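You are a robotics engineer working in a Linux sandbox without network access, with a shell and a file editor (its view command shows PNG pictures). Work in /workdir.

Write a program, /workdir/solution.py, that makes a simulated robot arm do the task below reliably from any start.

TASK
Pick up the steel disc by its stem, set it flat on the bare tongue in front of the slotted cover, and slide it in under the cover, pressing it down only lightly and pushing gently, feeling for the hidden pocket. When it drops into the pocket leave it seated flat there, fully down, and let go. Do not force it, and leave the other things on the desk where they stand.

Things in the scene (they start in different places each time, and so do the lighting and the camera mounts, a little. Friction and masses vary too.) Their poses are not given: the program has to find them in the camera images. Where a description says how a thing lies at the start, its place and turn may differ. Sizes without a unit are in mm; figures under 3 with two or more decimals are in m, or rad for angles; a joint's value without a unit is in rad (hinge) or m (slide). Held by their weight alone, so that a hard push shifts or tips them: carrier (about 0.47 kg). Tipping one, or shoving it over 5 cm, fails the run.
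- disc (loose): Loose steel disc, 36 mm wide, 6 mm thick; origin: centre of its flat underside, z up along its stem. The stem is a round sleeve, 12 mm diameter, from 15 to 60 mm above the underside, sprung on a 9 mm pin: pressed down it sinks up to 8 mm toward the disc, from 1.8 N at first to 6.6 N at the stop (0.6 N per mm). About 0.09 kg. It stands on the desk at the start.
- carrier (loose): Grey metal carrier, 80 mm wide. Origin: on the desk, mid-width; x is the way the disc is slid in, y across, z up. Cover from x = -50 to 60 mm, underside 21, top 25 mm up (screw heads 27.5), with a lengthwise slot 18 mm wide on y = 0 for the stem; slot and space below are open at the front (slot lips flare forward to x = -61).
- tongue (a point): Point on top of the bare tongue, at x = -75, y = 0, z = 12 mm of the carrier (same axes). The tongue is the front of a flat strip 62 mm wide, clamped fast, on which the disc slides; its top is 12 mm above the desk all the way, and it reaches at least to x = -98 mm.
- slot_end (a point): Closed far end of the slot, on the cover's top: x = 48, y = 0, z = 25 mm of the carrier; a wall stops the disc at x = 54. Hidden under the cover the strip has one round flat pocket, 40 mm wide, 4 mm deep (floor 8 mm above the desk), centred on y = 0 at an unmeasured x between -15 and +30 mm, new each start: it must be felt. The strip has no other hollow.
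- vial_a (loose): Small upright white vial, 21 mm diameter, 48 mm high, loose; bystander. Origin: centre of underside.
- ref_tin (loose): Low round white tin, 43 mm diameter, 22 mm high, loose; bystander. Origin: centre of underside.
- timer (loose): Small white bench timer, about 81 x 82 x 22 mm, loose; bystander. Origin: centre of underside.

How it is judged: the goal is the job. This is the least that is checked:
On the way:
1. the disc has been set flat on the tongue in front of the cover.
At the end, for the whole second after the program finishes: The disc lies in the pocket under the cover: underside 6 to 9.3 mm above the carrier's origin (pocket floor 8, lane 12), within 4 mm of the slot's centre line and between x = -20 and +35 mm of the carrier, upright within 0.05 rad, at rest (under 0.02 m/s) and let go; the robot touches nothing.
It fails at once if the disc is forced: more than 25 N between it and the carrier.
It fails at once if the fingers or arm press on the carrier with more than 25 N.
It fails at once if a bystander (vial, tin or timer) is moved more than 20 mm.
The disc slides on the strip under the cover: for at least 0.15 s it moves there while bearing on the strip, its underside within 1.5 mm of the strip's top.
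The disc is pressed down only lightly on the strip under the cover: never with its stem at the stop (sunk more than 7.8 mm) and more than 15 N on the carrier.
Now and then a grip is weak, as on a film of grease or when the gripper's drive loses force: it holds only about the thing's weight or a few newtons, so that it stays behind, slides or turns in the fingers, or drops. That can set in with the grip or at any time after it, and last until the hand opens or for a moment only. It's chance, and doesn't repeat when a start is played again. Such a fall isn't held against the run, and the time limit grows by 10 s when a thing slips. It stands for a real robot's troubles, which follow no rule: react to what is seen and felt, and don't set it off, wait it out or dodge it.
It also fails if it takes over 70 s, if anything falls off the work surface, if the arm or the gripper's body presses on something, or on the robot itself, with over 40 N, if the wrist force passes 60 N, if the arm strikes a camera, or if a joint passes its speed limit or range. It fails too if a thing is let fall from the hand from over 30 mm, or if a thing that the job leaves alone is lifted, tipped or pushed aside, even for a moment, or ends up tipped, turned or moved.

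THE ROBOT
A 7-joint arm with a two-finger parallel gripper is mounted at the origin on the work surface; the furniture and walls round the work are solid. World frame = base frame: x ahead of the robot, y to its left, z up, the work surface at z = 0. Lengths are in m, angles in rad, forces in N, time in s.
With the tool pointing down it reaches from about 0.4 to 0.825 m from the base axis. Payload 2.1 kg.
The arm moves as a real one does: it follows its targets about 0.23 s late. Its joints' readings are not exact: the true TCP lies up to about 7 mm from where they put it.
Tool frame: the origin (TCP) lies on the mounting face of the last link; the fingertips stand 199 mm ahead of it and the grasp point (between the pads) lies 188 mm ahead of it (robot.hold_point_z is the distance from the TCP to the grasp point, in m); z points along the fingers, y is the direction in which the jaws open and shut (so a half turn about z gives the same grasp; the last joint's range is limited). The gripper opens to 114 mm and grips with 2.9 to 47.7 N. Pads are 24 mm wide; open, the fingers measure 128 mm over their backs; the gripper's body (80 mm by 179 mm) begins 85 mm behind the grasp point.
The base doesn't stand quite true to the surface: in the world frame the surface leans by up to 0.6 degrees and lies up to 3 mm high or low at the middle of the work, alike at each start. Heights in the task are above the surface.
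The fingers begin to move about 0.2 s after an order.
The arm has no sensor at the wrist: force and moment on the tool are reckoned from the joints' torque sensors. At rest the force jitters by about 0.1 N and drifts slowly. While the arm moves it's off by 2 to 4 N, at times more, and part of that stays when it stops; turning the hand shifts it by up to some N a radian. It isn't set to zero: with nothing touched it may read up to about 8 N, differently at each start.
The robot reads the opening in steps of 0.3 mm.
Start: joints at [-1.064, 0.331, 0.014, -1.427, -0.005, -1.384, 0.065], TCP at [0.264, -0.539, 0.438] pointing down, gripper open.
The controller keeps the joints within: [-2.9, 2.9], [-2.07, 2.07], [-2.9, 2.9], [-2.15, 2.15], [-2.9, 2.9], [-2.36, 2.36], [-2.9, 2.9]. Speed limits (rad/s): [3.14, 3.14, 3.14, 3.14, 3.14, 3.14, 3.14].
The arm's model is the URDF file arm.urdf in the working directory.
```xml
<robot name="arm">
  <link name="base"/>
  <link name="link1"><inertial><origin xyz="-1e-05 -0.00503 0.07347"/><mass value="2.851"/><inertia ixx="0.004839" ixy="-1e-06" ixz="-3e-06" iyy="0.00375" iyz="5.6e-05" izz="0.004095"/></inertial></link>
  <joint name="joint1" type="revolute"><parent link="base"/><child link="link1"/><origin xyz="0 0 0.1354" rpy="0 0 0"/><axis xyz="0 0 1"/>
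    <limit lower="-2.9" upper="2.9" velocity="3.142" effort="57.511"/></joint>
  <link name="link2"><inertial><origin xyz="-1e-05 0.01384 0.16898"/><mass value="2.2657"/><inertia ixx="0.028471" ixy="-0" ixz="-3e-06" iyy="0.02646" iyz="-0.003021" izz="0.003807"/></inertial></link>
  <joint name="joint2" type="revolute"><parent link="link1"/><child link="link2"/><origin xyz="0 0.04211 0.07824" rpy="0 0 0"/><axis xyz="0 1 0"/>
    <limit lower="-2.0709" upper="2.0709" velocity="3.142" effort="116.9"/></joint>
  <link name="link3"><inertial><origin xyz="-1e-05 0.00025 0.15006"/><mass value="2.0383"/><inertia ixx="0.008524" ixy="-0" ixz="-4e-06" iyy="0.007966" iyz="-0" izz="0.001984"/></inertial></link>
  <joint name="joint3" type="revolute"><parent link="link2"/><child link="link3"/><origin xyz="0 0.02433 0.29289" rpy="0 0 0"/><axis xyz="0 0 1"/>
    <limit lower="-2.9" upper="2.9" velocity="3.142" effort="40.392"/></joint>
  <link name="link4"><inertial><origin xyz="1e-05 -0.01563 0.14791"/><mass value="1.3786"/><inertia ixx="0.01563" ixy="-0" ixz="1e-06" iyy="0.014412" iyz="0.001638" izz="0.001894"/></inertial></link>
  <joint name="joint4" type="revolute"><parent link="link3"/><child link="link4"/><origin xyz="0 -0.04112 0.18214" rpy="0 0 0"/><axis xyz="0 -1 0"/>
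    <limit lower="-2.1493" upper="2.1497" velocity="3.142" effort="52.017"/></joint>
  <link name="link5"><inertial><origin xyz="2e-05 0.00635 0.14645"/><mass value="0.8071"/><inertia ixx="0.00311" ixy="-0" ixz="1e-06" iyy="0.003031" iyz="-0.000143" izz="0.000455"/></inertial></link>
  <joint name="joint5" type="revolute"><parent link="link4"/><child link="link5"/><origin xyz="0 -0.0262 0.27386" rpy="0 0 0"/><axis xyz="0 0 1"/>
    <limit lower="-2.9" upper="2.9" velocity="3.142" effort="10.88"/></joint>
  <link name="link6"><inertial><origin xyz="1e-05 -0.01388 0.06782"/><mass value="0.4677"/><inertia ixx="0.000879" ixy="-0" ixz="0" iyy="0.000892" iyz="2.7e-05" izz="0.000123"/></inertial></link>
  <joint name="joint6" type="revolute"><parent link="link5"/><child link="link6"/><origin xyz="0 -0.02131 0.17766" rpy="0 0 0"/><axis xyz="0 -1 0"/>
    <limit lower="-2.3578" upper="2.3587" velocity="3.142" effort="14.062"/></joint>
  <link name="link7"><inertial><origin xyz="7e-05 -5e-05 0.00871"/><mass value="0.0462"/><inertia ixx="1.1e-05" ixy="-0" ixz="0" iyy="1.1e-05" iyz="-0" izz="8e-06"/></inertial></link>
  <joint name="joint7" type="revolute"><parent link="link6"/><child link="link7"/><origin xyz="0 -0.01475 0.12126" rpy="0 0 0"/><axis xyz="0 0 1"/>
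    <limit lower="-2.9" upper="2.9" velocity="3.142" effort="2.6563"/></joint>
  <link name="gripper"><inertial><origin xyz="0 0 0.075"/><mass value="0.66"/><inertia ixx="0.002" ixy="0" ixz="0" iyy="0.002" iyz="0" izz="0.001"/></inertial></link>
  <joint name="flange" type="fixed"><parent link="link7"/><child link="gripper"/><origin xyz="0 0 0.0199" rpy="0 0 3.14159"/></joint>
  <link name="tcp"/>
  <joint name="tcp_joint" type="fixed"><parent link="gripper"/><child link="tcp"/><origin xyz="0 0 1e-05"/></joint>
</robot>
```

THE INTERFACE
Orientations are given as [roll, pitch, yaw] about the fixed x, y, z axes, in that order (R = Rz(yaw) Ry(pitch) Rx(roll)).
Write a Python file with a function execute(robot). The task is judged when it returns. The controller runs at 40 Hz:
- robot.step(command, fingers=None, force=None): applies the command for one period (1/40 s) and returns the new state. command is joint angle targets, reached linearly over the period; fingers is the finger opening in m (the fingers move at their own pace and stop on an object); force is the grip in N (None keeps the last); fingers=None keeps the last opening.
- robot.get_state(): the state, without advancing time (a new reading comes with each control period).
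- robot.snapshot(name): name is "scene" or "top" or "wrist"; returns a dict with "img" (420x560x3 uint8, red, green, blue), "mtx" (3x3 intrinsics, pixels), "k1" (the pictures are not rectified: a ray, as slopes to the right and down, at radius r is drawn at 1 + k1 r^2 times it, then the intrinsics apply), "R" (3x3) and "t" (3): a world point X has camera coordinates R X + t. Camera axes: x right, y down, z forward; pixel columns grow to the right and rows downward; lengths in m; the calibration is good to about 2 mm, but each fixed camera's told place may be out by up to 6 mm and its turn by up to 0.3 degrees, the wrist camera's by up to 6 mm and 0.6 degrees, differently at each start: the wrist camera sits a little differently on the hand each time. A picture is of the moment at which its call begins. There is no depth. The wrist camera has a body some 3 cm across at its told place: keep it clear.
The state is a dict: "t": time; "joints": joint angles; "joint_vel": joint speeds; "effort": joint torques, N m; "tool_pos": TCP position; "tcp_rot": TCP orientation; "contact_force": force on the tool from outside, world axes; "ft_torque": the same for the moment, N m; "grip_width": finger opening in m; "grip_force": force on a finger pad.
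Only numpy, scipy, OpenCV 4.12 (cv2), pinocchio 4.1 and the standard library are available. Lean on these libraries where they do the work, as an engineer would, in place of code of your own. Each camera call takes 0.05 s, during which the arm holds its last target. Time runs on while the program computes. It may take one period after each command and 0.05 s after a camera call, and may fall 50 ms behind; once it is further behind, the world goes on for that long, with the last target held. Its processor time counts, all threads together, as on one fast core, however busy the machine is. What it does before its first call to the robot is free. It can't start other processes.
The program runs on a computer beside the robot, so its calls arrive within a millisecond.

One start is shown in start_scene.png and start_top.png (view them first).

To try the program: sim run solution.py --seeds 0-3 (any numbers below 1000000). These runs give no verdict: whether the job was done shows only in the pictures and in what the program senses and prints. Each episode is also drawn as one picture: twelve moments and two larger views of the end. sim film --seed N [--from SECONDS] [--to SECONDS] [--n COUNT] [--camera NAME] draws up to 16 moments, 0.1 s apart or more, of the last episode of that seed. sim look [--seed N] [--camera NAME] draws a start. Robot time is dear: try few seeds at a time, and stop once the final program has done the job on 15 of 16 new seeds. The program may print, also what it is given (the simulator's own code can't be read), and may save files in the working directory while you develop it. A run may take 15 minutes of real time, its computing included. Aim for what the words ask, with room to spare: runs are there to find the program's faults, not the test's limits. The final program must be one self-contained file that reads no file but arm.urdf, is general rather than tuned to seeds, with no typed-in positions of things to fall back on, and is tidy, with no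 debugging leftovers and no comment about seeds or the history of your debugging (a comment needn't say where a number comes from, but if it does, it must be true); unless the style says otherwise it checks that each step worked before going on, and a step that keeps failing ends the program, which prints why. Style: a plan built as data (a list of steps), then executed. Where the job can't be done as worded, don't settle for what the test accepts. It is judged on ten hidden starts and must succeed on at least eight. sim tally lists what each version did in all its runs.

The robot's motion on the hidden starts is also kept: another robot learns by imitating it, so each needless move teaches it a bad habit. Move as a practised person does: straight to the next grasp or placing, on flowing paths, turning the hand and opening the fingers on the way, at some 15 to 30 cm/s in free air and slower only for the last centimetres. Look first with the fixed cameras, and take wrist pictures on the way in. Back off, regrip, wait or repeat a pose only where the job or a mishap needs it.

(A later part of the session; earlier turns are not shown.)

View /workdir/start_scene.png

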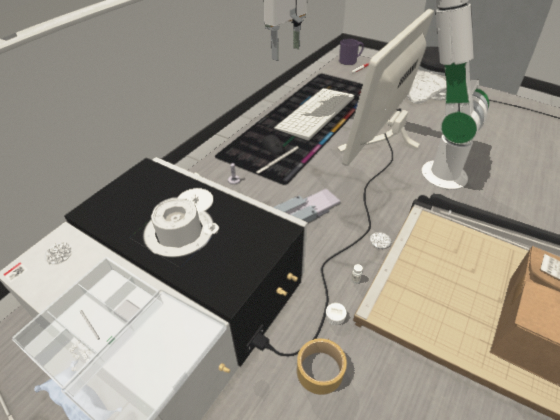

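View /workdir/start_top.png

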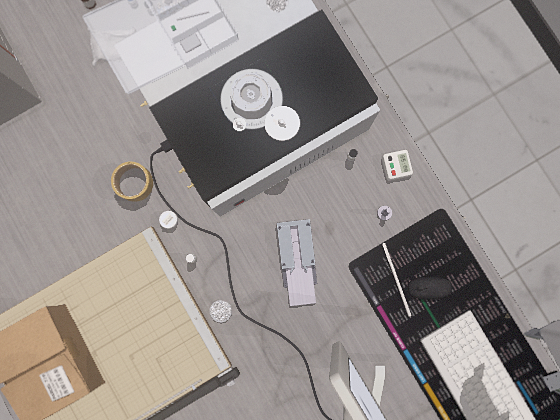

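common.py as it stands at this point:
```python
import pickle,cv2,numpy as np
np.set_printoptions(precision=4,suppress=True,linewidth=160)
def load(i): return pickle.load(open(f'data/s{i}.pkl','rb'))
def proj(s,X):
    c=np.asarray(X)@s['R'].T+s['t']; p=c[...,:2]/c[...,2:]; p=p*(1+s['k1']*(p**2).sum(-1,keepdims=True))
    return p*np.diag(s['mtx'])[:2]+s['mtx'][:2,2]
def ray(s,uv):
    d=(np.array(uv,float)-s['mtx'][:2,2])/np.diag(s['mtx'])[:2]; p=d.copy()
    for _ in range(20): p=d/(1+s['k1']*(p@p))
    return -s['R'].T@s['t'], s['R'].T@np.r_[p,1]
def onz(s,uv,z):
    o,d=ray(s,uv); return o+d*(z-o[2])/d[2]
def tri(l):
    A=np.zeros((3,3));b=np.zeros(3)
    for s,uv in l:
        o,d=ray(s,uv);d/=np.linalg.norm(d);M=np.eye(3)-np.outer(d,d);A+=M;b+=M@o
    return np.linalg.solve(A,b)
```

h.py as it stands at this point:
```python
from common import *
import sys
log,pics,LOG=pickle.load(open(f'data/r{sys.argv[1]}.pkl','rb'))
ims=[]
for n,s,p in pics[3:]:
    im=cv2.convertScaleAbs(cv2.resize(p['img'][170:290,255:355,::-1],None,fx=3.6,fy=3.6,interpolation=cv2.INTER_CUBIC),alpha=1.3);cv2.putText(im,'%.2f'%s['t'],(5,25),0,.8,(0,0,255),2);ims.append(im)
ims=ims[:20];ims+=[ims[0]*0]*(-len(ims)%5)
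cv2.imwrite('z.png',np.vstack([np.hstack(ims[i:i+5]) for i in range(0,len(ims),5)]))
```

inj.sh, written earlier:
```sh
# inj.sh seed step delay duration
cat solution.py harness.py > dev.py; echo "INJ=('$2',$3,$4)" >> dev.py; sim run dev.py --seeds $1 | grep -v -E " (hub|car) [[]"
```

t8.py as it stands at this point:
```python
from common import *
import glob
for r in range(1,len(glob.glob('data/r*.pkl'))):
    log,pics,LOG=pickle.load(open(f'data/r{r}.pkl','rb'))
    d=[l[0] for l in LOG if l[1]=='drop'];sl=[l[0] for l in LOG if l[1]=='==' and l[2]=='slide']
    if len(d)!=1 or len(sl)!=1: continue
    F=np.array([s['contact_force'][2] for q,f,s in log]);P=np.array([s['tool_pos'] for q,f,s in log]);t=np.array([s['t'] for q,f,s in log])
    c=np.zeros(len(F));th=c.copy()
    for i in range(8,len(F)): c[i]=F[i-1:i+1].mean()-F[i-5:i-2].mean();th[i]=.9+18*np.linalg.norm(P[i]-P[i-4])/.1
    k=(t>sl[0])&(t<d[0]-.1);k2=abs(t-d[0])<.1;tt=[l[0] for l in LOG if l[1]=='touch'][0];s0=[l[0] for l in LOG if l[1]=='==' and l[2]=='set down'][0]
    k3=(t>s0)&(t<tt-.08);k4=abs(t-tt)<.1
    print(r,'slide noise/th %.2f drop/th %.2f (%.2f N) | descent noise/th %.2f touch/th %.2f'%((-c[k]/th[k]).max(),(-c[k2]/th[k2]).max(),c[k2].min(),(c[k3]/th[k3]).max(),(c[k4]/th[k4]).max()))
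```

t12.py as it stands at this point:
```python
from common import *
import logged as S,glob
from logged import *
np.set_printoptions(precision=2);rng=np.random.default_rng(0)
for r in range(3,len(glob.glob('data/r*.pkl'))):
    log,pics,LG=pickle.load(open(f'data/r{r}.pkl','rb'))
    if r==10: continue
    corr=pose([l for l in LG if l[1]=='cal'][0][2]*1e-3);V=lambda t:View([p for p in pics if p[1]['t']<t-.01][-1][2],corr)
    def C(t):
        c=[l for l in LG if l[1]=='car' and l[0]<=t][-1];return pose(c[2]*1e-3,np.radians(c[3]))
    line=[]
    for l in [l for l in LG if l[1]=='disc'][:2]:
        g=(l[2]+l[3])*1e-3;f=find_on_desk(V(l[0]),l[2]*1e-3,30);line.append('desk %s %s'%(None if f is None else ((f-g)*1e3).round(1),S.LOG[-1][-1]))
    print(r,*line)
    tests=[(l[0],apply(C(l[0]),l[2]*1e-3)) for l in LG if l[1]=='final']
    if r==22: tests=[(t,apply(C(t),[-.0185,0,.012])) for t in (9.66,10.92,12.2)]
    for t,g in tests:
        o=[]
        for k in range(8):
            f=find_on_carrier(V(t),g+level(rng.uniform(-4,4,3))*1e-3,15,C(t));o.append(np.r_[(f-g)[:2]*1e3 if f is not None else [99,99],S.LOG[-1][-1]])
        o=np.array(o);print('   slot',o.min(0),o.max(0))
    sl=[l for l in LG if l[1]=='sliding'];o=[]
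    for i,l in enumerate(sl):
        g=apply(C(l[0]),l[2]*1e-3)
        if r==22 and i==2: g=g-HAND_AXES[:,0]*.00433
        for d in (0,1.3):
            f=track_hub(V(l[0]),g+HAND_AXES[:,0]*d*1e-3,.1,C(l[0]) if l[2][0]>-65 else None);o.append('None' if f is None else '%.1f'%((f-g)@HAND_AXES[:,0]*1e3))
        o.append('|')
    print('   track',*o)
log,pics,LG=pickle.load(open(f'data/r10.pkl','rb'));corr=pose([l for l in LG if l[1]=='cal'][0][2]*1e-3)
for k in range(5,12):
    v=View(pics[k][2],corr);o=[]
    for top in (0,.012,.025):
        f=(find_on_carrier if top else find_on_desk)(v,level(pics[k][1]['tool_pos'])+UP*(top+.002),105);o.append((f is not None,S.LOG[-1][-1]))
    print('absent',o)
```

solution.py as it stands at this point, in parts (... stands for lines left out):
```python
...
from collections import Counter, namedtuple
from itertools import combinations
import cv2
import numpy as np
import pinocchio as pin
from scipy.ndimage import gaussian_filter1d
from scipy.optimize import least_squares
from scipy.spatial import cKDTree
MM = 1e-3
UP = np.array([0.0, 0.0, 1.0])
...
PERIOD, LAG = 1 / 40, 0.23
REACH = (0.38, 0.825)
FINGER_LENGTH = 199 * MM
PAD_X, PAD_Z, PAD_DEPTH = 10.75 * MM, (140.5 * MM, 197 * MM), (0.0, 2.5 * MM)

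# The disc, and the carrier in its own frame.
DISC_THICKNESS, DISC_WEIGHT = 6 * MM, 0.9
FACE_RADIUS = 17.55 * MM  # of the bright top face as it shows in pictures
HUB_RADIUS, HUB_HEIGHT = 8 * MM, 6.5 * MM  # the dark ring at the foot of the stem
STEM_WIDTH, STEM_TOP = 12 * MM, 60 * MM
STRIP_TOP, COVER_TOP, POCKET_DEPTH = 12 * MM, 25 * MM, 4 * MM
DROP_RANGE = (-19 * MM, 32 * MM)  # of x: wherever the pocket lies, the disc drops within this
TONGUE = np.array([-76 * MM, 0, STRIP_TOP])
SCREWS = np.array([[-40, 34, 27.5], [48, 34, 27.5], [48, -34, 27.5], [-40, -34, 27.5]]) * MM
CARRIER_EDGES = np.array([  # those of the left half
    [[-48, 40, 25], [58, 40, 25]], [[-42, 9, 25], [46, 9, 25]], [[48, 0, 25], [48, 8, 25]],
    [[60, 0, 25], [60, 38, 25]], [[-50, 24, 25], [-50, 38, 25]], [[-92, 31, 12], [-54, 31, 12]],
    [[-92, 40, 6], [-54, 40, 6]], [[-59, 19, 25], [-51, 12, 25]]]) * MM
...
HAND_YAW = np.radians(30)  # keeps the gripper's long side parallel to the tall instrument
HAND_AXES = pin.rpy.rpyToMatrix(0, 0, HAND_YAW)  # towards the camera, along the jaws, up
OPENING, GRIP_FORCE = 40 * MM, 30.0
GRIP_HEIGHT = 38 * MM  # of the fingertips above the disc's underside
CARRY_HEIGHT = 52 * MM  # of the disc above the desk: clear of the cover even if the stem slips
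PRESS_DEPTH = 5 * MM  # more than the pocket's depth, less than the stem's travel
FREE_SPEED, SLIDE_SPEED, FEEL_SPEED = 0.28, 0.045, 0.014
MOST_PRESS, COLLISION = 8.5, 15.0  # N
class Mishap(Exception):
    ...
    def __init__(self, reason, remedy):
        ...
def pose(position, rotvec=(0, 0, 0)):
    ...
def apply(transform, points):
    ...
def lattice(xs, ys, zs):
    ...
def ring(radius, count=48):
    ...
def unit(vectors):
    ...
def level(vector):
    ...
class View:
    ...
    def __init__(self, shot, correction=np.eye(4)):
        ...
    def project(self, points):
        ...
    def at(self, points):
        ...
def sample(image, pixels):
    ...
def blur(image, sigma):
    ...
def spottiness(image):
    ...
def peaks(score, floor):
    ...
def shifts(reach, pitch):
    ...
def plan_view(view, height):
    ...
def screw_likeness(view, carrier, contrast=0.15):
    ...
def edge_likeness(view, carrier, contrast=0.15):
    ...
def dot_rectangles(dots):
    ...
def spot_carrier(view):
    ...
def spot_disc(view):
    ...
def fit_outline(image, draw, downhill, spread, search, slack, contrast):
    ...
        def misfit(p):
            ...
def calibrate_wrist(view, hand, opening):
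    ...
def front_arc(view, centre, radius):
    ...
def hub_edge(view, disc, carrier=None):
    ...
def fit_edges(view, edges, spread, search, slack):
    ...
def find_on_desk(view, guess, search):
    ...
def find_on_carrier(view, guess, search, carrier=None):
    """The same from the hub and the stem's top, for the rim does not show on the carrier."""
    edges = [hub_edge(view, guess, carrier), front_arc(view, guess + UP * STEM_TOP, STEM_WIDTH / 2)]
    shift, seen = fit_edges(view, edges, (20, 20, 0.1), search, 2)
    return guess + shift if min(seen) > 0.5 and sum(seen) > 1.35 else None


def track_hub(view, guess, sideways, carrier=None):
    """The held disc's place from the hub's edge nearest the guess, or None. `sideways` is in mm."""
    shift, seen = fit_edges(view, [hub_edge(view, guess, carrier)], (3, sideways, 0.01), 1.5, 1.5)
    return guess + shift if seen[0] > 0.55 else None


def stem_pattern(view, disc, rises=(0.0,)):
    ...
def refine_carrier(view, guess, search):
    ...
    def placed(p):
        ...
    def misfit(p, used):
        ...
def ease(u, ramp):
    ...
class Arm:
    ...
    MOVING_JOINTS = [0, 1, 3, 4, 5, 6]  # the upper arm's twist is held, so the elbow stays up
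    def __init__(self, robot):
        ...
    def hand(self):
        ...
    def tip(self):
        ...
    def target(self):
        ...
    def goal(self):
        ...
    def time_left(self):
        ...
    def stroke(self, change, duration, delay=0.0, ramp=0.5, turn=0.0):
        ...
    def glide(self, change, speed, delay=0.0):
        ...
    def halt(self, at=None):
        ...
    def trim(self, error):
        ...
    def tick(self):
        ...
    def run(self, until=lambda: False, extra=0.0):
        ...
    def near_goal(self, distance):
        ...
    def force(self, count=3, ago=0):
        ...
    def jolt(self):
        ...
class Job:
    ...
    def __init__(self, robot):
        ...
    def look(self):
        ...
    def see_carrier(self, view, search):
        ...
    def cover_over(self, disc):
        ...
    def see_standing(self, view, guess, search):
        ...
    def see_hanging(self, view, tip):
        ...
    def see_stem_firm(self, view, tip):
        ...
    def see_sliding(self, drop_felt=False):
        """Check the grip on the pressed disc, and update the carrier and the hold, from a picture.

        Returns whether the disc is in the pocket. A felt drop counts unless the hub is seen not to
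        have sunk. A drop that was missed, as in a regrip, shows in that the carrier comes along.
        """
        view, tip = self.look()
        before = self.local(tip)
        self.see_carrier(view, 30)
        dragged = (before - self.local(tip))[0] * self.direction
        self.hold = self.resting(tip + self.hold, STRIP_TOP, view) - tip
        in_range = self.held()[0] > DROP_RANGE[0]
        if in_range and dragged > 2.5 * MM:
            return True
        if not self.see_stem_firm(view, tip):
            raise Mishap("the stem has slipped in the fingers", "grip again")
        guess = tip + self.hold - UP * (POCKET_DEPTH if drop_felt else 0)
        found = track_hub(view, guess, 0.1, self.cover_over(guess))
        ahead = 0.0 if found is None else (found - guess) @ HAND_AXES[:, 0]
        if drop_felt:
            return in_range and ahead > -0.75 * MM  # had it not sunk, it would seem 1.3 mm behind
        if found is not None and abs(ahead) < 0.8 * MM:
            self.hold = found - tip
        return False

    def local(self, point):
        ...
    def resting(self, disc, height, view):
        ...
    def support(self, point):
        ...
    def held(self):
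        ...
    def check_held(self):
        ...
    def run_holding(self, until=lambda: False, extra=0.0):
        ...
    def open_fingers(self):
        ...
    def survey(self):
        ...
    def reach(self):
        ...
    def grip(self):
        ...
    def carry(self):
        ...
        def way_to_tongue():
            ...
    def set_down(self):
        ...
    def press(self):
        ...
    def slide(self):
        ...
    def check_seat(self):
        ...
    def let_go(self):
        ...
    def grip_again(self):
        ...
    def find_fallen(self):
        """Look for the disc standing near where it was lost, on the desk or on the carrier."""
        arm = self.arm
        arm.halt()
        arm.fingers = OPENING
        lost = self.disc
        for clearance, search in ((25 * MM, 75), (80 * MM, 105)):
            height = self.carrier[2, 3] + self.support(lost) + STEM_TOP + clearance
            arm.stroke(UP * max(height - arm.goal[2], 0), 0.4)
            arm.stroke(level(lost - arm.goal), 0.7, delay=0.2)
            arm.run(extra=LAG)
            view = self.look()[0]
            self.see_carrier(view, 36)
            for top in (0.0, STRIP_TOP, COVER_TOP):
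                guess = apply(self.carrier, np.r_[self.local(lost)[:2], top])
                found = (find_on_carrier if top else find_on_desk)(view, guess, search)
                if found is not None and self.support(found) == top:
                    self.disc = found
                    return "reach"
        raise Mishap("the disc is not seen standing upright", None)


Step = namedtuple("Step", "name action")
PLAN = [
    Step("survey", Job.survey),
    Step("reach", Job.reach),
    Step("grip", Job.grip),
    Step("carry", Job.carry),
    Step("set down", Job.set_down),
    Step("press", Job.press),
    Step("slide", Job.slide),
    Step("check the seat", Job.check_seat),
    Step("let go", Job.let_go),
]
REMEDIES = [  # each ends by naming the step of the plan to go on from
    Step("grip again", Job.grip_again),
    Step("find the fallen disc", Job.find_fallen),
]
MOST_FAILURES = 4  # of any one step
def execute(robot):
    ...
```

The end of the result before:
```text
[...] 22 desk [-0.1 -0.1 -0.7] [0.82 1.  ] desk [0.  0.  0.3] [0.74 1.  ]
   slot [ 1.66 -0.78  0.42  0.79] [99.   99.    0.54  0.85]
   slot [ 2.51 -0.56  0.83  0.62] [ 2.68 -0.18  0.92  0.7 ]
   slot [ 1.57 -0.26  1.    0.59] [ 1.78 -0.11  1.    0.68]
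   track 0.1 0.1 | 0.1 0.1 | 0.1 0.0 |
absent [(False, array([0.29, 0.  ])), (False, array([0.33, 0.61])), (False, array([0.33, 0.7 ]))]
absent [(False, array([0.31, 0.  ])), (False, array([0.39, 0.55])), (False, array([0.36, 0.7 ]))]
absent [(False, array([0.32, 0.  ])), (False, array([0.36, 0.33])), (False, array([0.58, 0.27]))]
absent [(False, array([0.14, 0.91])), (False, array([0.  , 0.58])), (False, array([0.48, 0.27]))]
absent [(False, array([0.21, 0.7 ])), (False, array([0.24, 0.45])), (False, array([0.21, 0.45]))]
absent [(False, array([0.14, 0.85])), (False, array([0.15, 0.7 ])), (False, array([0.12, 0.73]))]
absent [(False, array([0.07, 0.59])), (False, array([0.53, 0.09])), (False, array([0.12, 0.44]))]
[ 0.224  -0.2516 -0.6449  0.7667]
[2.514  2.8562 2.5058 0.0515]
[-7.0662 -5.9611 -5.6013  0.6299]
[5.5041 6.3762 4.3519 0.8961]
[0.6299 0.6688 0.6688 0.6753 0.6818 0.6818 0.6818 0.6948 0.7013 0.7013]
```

```bash
cd /workdir; cat > t13.py <<'E'
from common import *
import logged as S,glob
from logged import *
np.set_printoptions(precision=2);o=[]
for r in list(range(3,20))+[22]:
    log,pics,LG=pickle.load(open(f'data/r{r}.pkl','rb'))
    corr=pose([l for l in LG if l[1]=='cal'][0][2]*1e-3);l=[l for l in LG if l[1]=='disc'][1];v=View(pics[3][2],corr);g=(l[2]+l[3])*1e-3
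    pts,n=front_arc(v,g+UP*.06,.006);sp=unit(level(pts-g))
    q,e=fit_outline(blur(v.log,.7),lambda p:v.project(g+UP*(.06+p[1])+sp*(.006+p[0])+HAND_AXES[:,1]*p[2]),n,np.array([.002,.01,.002]),2,2,.15)
    o.append(np.r_[q*1e3,e.mean()]);print(r,o[-1])
print(np.median(o,0))
E
python3 t13.py; cat > h.py <<'E'
from common import *
from logged import *
ims=[]
for r,k in ((3,-1),(4,-1),(12,-1),(22,-3),(22,-2)):
    log,pics,LG=pickle.load(open(f'data/r{r}.pkl','rb'));p=pics[k][2]
    ims.append(cv2.convertScaleAbs(cv2.resize(p['img'][170:290,270:340,::-1],None,fx=5.5,fy=5.5,interpolation=cv2.INTER_CUBIC),alpha=1.5))
cv2.imwrite('z.png',np.hstack(ims))
E
python3 h.py
```

View /workdir/z.png

```text
3 [-1.13 -9.71 -0.3   1.  ]
4 [1.37 5.02 0.13 0.56]
5 [-0.69 -4.42 -0.19  1.  ]
6 [-1.12 -5.25 -0.33  1.  ]
7 [-0.72 -5.08  0.18  0.97]
8 [-1.17 -5.84  0.13  1.  ]
9 [-0.37 -0.19  0.02  1.  ]
10 [-0.67 -4.58 -0.07  0.91]
11 [-1.21 -5.91  0.15  1.  ]
12 [-0.96 -6.85 -0.01  0.88]
13 [-1.34 -4.26  0.25  1.  ]
14 [-1.15 -6.08 -0.37  1.  ]
15 [-1.36 -5.25  0.    1.  ]
16 [-0.81 -3.79 -0.46  0.88]
17 [-0.58 -2.76 -0.07  1.  ]
18 [-1.84 -8.52 -0.36  1.  ]
19 [-1.09 -5.02  0.02  0.91]
22 [-1.3  -8.49 -0.03  0.88]
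[-1.11 -5.16 -0.02  1.  ]
```

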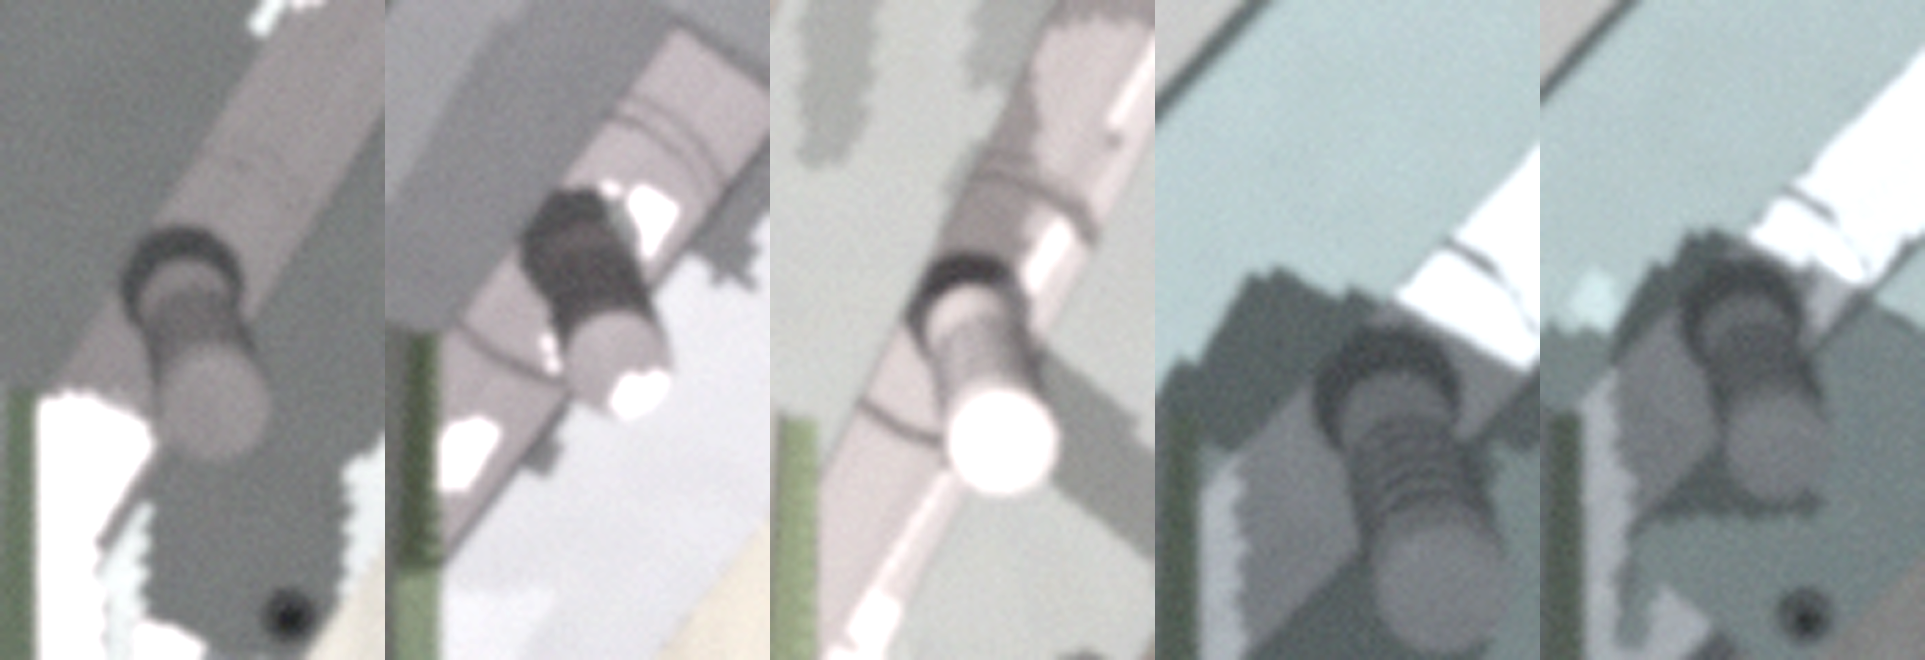

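```bash
cd /workdir; python3 - <<'E'
s=open('logged.py').read()
def sub(a,b):
    global s
    assert s.count(a)==1,a
    s=s.replace(a,b)
sub("front_arc(view, guess + UP * STEM_TOP, STEM_WIDTH / 2)","front_arc(view, guess + UP * CAP_HEIGHT, CAP_RADIUS)")
sub("STEM_WIDTH, STEM_TOP =","CAP_RADIUS, CAP_HEIGHT = 5 * MM, 55 * MM  # the bright top of the stem as it shows in pictures\nSTEM_WIDTH, STEM_TOP =")
sub("min(seen) > 0.5 and sum(seen) > 1.35","min(seen) > 0.4 and sum(seen) > 1.25")
open('logged.py','w').write(s)
E
python3 t12.py | grep -E "slot|absent"
```

```text
   slot [0.83 0.43 0.2  0.91] [99.  99.   0.6  1. ]
   slot [ 0.06 -0.22  0.92  0.82] [ 0.09 -0.17  1.    0.88]
   slot [ 0.12 -0.41  1.    0.94] [ 0.18 -0.38  1.    1.  ]
   slot [0.11 0.3  1.   1.  ] [0.14 0.36 1.   1.  ]
   slot [ 0.07 -0.19  1.    0.79] [ 0.13 -0.11  1.    1.  ]
   slot [-0.07  0.12  1.    0.97] [-0.02  0.18  1.    1.  ]
   slot [-0.37 -0.64  0.8   0.91] [-0.33 -0.59  1.    1.  ]
   slot [-0.02 -0.    1.    1.  ] [0.03 0.04 1.   1.  ]
   slot [0.04 0.58 1.   0.82] [0.16 0.68 1.   0.94]
   slot [-0.14  0.24  1.    0.91] [-0.09  0.31  1.    0.94]
   slot [-0.03  0.06  1.    1.  ] [0.01 0.14 1.   1.  ]
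   slot [-0.4  -0.44  0.92  0.97] [-0.37 -0.4   1.    1.  ]
   slot [-0.02 -0.64  1.    0.85] [ 0.05 -0.59  1.    0.91]
   slot [ 0.07 -0.37  1.    0.82] [ 0.11 -0.32  1.    0.94]
   slot [ 0.05 -0.55  1.    1.  ] [ 0.08 -0.52  1.    1.  ]
   slot [-0.1  -0.39  1.    0.85] [-0.06 -0.34  1.    0.97]
   slot [0.15 0.06 1.   0.97] [0.21 0.11 1.   1.  ]
   slot [ 0.24 -0.03  1.    0.94] [ 0.27 -0.01  1.    0.97]
   slot [2.57 0.41 0.46 0.88] [2.65 0.45 0.75 0.91]
   slot [ 2.22 -0.08  0.69  0.76] [ 2.31 -0.03  1.    0.85]
   slot [ 1.7  -0.4   0.92  0.91] [ 1.74 -0.36  1.    1.  ]
absent [(False, array([0.29, 0.  ])), (False, array([0.12, 0.52])), (False, array([0.36, 0.58]))]
absent [(False, array([0.31, 0.  ])), (False, array([0.27, 0.7 ])), (False, array([0.3, 0.7]))]
absent [(False, array([0.32, 0.  ])), (False, array([0.33, 0.55])), (False, array([0.64, 0.27]))]
absent [(False, array([0.14, 0.91])), (False, array([0.18, 0.33])), (False, array([0.  , 0.58]))]
absent [(False, array([0.21, 0.7 ])), (False, array([0.09, 0.58])), (False, array([0.21, 0.52]))]
absent [(False, array([0.14, 0.85])), (False, array([0.12, 0.58])), (False, array([0.09, 0.67]))]
absent [(False, array([0.07, 0.59])), (False, array([0.35, 0.53])), (False, array([0.15, 0.56]))]
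```

```bash
cd /workdir; python3 - <<'E'
s=open('logged.py').read()
a="                found = (find_on_carrier if top else find_on_desk)(view, guess, search)\n"
assert a in s
s=s.replace(a,"""                if top:
                    found = find_on_carrier(view, guess, search, self.cover_over(guess))
                else:
                    found = find_on_desk(view, guess, search)
""")
open('logged.py','w').write(s)
E
grep -v LOG logged.py > solution.py; awk 'length>100{print FNR": "$0}' solution.py; ./inj.sh 1003 none 0 0 | grep -v stem;  ./inj.sh 1003 slide 1.9 0.12 | grep -v " stem [-0-9]"
```

```text
seed 1003: ran (15.07 s, 0.07 s of it while the program computed)
  peaks (forces smoothed over 0.04 s; joint_speed as a share of its limit): {'wrist_N': 5.29, 'joint_speed': 0.28}
  printed:
    At 'check the seat': the press gave way but the disc has not dropped. Next: slide.
    The disc is seated at x = 15 mm of the carrier.
    run 23
    0.0 == survey
    0.1 cal [0.38 1.73 0.74] 0.73
    0.17 == reach
    2.49 fit 30 [-0.55  0.45  5.05] [0.82 1.  ]
    2.77 fit 12 [ 0.16 -0.35 -0.31] [0.75 1.  ]
    3.07 == grip
    3.57 == carry
    5.22 fit 1.5 [-0.03  0.58 -0.  ] [0.97]
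    5.67 fit 1.5 [ 0.03  0.08 -0.  ] [0.88]
    5.67 == set down
    6.37 touch [-75.89  -0.17  14.25]
    6.37 == press
    6.79 fit 1.5 [ 0.52 -0.29  0.  ] [0.91]
    6.79 sliding [-76.01  -0.27  11.99] 0.19 0.52 False
    6.79 == slide
    8.17 fit 1.5 [-0.95  0.04 -0.  ] [1.]
    8.17 sliding [-30.39   0.2   11.99] -0.01 -0.95 False
    8.67 fit 1.5 [-0.83  0.09 -0.  ] [1.]
    8.67 sliding [-18.64  -0.1   12.01] 0.04 -0.83 False
    9.59 fit 1.5 [-0.84  0.08 -0.  ] [1.]
    9.59 sliding [-6.13  0.26 12.02] 0.0 -0.84 False
    10.49 fit 1.5 [-1.19  0.04 -0.  ] [1.]
    10.49 sliding [ 5.63 -0.05 12.01] 0.06 -1.19 False
    10.89 drop [11.35 -0.11 11.87]
    10.89 == check the seat
    11.27 fit 1.5 [-0.98  0.05 -0.  ] [1.]
    11.27 sliding [12.8  -0.02 12.  ] -0.18 -0.98 False
    11.27 == slide
    12.59 == let go
    13.77 fit 8 [-0.79  0.54  0.01] [0.67 0.82]
    13.77 final [15.06 -0.22  8.67]
seed 1003 drawn, picture: /workdir/pics/film_45_1003.png
1 run
seed 1003: ran (18.94 s, 0.12 s of it while the program computed)
  peaks (forces smoothed over 0.04 s; joint_speed as a share of its limit): {'wrist_N': 5.28, 'joint_speed': 0.28}
  printed:
    At 'check the seat': the stem has slipped in the fingers. Next: grip again.
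    At 'grip again': the disc is not between the fingers. Next: find the fallen disc.
    The disc is seated at x = 12 mm of the carrier.
    run 24
    0.0 == survey
    0.1 cal [0.38 1.73 0.74] 0.73
    0.16 == reach
    2.48 fit 30 [-0.69  0.46  4.4 ] [0.82 1.  ]
    2.76 fit 12 [ 0.39 -0.36  0.7 ] [0.75 1.  ]
    3.06 == grip
    3.56 == carry
    5.23 fit 1.5 [ 0.06  0.68 -0.  ] [0.94]
    5.66 fit 1.5 [-0.01 -0.14 -0.  ] [0.91]
    5.66 == set down
    6.36 touch [-75.89  -0.17  14.21]
    6.36 == press
    6.78 fit 1.5 [ 0.34 -0.05  0.  ] [0.82]
    6.78 sliding [-75.99  -0.45  12.  ] 0.18 0.34 False
    6.78 == slide
    8.16 fit 1.5 [-0.47  0.06 -0.  ] [1.]
    8.16 sliding [-30.83   0.29  12.01] 0.07 -0.47 False
    8.68 fit 1.5 [-0.11  0.05 -0.  ] [1.]
    8.68 sliding [-18.94  -0.06  11.99] 0.1 -0.11 False
    8.96 drop [-14.77   0.17  11.85]
    8.96 == check the seat
    9.33 == grip again
    10.28 fit 15 [-0.5  -0.04 -0.02] [0. 1.]
    10.28 == find the fallen disc
    11.54 fit 75 [-3.14 -0.29  7.25] [0.15 0.88]
    11.54 fit 75 [-1.81 -0.08 -0.  ] [0.75 0.79]
    11.54 == reach
    11.59 fit 30 [ 0.36  0.15 -0.01] [0.75 0.91]
    12.32 fit 12 [-0.05 -0.16  0.01] [0.75 0.67]
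    12.77 == grip
    13.32 == press
    13.84 fit 1.5 [-0.53  0.1  -0.  ] [1.]
    13.84 sliding [-14.02  -0.59  12.02] 0.2 -0.53 False
    13.84 == slide
    14.87 fit 1.5 [-0.28  0.07 -0.  ] [1.]
    14.87 sliding [-6.13  0.83 12.01] 0.15 -0.28 False
    15.77 fit 1.5 [-0.08  0.17 -0.  ] [1.]
    15.77 sliding [ 6.29 -0.02 12.01] -0.1 -0.08 False
    16.07 drop [10.58 -0.08 11.82]
    16.07 == check the seat
    16.44 fit 1.5 [ 0.15  0.03 -0.  ] [1.]
    16.44 sliding [11.74 -0.22 12.01] 0.05 0.15 False
    16.44 == let go
    17.64 fit 8 [ 0.4   0.18 -0.01] [1.   0.67]
    17.64 final [12.11  0.14  9.34]
seed 1003 drawn, picture: /workdir/pics/film_46_1003.png
1 run
```

```bash
cd /workdir; python3 - <<'E'
s=open('logged.py').read()
def rep(a,b,new):
    global s
    i=s.index(a);j=s.index(b,i) if b else len(s);s=s[:i]+new+s[j:]
rep("    edges = [hub_edge(view, guess, carrier), front_arc","def track_hub",'''    cap = front_arc(view, guess + UP * CAP_HEIGHT, CAP_RADIUS)
    both = [hub_edge(view, guess, carrier), cap]
    shift, (_, on_cap) = fit_edges(view, both, (20, 20, 0.1), search, 2)
    rough = guess + shift
    shift, (on_hub,) = fit_edges(view, [hub_edge(view, rough, carrier)], (3, 0.2, 0.01), 1.5, 1.5)
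    return rough + shift if min(on_cap, on_hub) > 0.5 and on_cap + on_hub > 1.45 else None


''')
s=s.replace("        if found is not None and abs(ahead) < 0.8 * MM:\n","        if found is not None and ahead < 0.6 * MM:  # friction can only hold the disc back\n")
open('logged.py','w').write(s)
E
cat > t14.py <<'E'
from common import *
import logged as S,glob
from logged import *
np.set_printoptions(precision=2);rng=np.random.default_rng(0)
for r in range(3,len(glob.glob('data/r*.pkl'))):
    log,pics,LG=pickle.load(open(f'data/r{r}.pkl','rb'))
    if r==10: continue
    corr=pose([l for l in LG if l[1]=='cal'][0][2]*1e-3)
    def C(t):
        c=[l for l in LG if l[1]=='car' and l[0]<=t+.25][-1];return pose(c[2]*1e-3,np.radians(c[3]))
    t0=[l[0] for l in LG if l[1]=='==' and l[2] in('set down','press')][0]
    for n,st,p in pics:
        if st['t']<t0 or st['grip_width']<.03: continue
        c=C(st['t']);g=apply(np.linalg.inv(c),st['tool_pos']);fin=p is pics[-1][2] and r!=22;g[2]=.008 if fin else .012;cov=c if g[0]>-.065 else None;g=apply(c,g);o=[];v=View(p,corr)
        for k in range(6):
            f=find_on_carrier(v,g+level(rng.uniform(-3,3,3))*1e-3,15,cov);o.append(np.r_[(f-g)[:2]*1e3 if f is not None else [99,99],S.LOG[-2][-1][1],S.LOG[-1][-1]])
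        o=np.array(o);print(r,'%.1f'%st['t'],fin,o.min(0),o.max(0))
log,pics,LG=pickle.load(open(f'data/r10.pkl','rb'));corr=pose([l for l in LG if l[1]=='cal'][0][2]*1e-3);c=[l for l in LG if l[1]=='car'][0];c=pose(c[2]*1e-3,np.radians(c[3]))
for k in range(5,12):
    v=View(pics[k][2],corr);o=[]
    for top,cc in ((.012,None),(.012,c),(.025,None)):
        f=find_on_carrier(v,level(pics[k][1]['tool_pos'])+UP*(top+.002),105,cc);o.append((f if f is None else apply(np.linalg.inv(c),f)*1e3,round(float(S.LOG[-2][-1][1]),2),S.LOG[-1][-1]))
    print('absent',o)
E
python3 t14.py
```

```text
3 11.0 True [ 0.01 -0.47  0.94  1.  ] [ 0.05 -0.4   1.    1.  ]
4 13.7 True [ 0.73 -1.77  0.85  0.92] [ 0.84 -1.66  0.85  1.  ]
5 13.6 True [ 0.44 -1.73  0.91  1.  ] [ 0.5  -1.66  1.    1.  ]
6 8.8 False [ 1.12 -0.01  0.79  1.  ] [1.15 0.03 1.   1.  ]
6 15.9 True [ 1.12 -1.53  1.    1.  ] [ 1.23 -1.36  1.    1.  ]
7 14.5 True [-0.89  1.74  0.79  1.  ] [-0.83  1.79  0.94  1.  ]
8 10.2 False [-1.12 -1.71  0.91  1.  ] [-1.07 -1.65  0.97  1.  ]
8 16.3 True [-2.57 -1.98  0.97  1.  ] [-2.52 -1.87  1.    1.  ]
9 17.1 True [-0.98 -1.23  0.91  1.  ] [-0.94 -1.07  1.    1.  ]
11 12.8 False [-0.46 -0.62  1.    1.  ] [-0.42 -0.53  1.    1.  ]
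11 16.9 True [-1.39 -0.08  1.    1.  ] [-1.34  0.01  1.    1.  ]
12 10.9 True [-0.23 -0.33  0.85  1.  ] [-0.18 -0.24  0.94  1.  ]
13 12.4 True [-0.69 -0.13  0.94  1.  ] [-0.62 -0.11  0.94  1.  ]
14 12.9 True [ 0.7  -0.29  1.    1.  ] [ 0.76 -0.21  1.    1.  ]
15 13.0 True [-0.27  0.21  0.97  1.  ] [-0.22  0.25  1.    1.  ]
16 10.7 True [-0.59 -1.02  0.82  1.  ] [-0.5  -0.92  0.88  1.  ]
17 12.6 True [-0.16 -0.43  0.85  1.  ] [-0.14 -0.3   0.91  1.  ]
18 12.6 True [ 0.25 -0.3   1.    1.  ] [ 0.31 -0.18  1.    1.  ]
19 13.8 True [-1.32  1.16  0.91  1.  ] [-1.24  1.27  0.94  1.  ]
20 13.6 True [-0.5  -0.73  0.97  1.  ] [-0.47 -0.7   0.97  1.  ]
21 6.7 False [0.52 0.9  0.36 1.  ] [99.   99.    0.82  1.  ]
21 11.6 True [0.5  0.3  0.94 1.  ] [0.54 0.33 1.   1.  ]
22 9.6 False [3.73 1.01 0.85 1.  ] [3.85 1.07 0.91 1.  ]
22 10.8 False [ 0.06 -2.45  0.79  0.92] [ 0.13 -2.35  0.85  1.  ]
22 12.1 False [-1.98 -3.89  0.91  1.  ] [-1.89 -3.77  1.    1.  ]
23 13.7 True [ 2.92 -1.6   0.76  0.75] [ 2.99 -1.46  0.85  0.92]
24 10.2 False [-1.11 -1.87  0.94  1.  ] [-1.09 -1.77  1.    1.  ]
24 11.4 False [-0.89 -3.01  0.71  0.75] [-0.59 -2.34  0.85  0.83]
24 11.5 False [-0.7  -2.69  0.79  0.75] [-0.58 -2.47  0.85  0.75]
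24 12.3 False [ 0.49 -0.91  0.58  1.  ] [ 0.6  -0.57  0.97  1.  ]
24 17.6 True [-0.08 -0.9   0.65  1.  ] [ 0.01 -0.82  0.71  1.  ]
absent [(None, 0.52, array([0.36])), (None, 0.45, array([0.57])), (None, 0.58, array([0.35]))]
absent [(None, 0.7, array([0.36])), (None, 0.7, array([0.43])), (None, 0.7, array([0.53]))]
absent [(None, 0.55, array([0.36])), (None, 0.73, array([0.])), (None, 0.27, array([0.53]))]
absent [(None, 0.33, array([0.38])), (None, 0.64, array([0.46])), (None, 0.58, array([0.]))]
absent [(None, 0.58, array([0.41])), (None, 0.15, array([0.])), (None, 0.52, array([0.41]))]
absent [(None, 0.58, array([0.73])), (None, 0.39, array([0.])), (None, 0.67, array([0.64]))]
absent [(None, 0.53, array([0.5])), (None, 0.65, array([0.25])), (None, 0.56, array([0.18]))]
```

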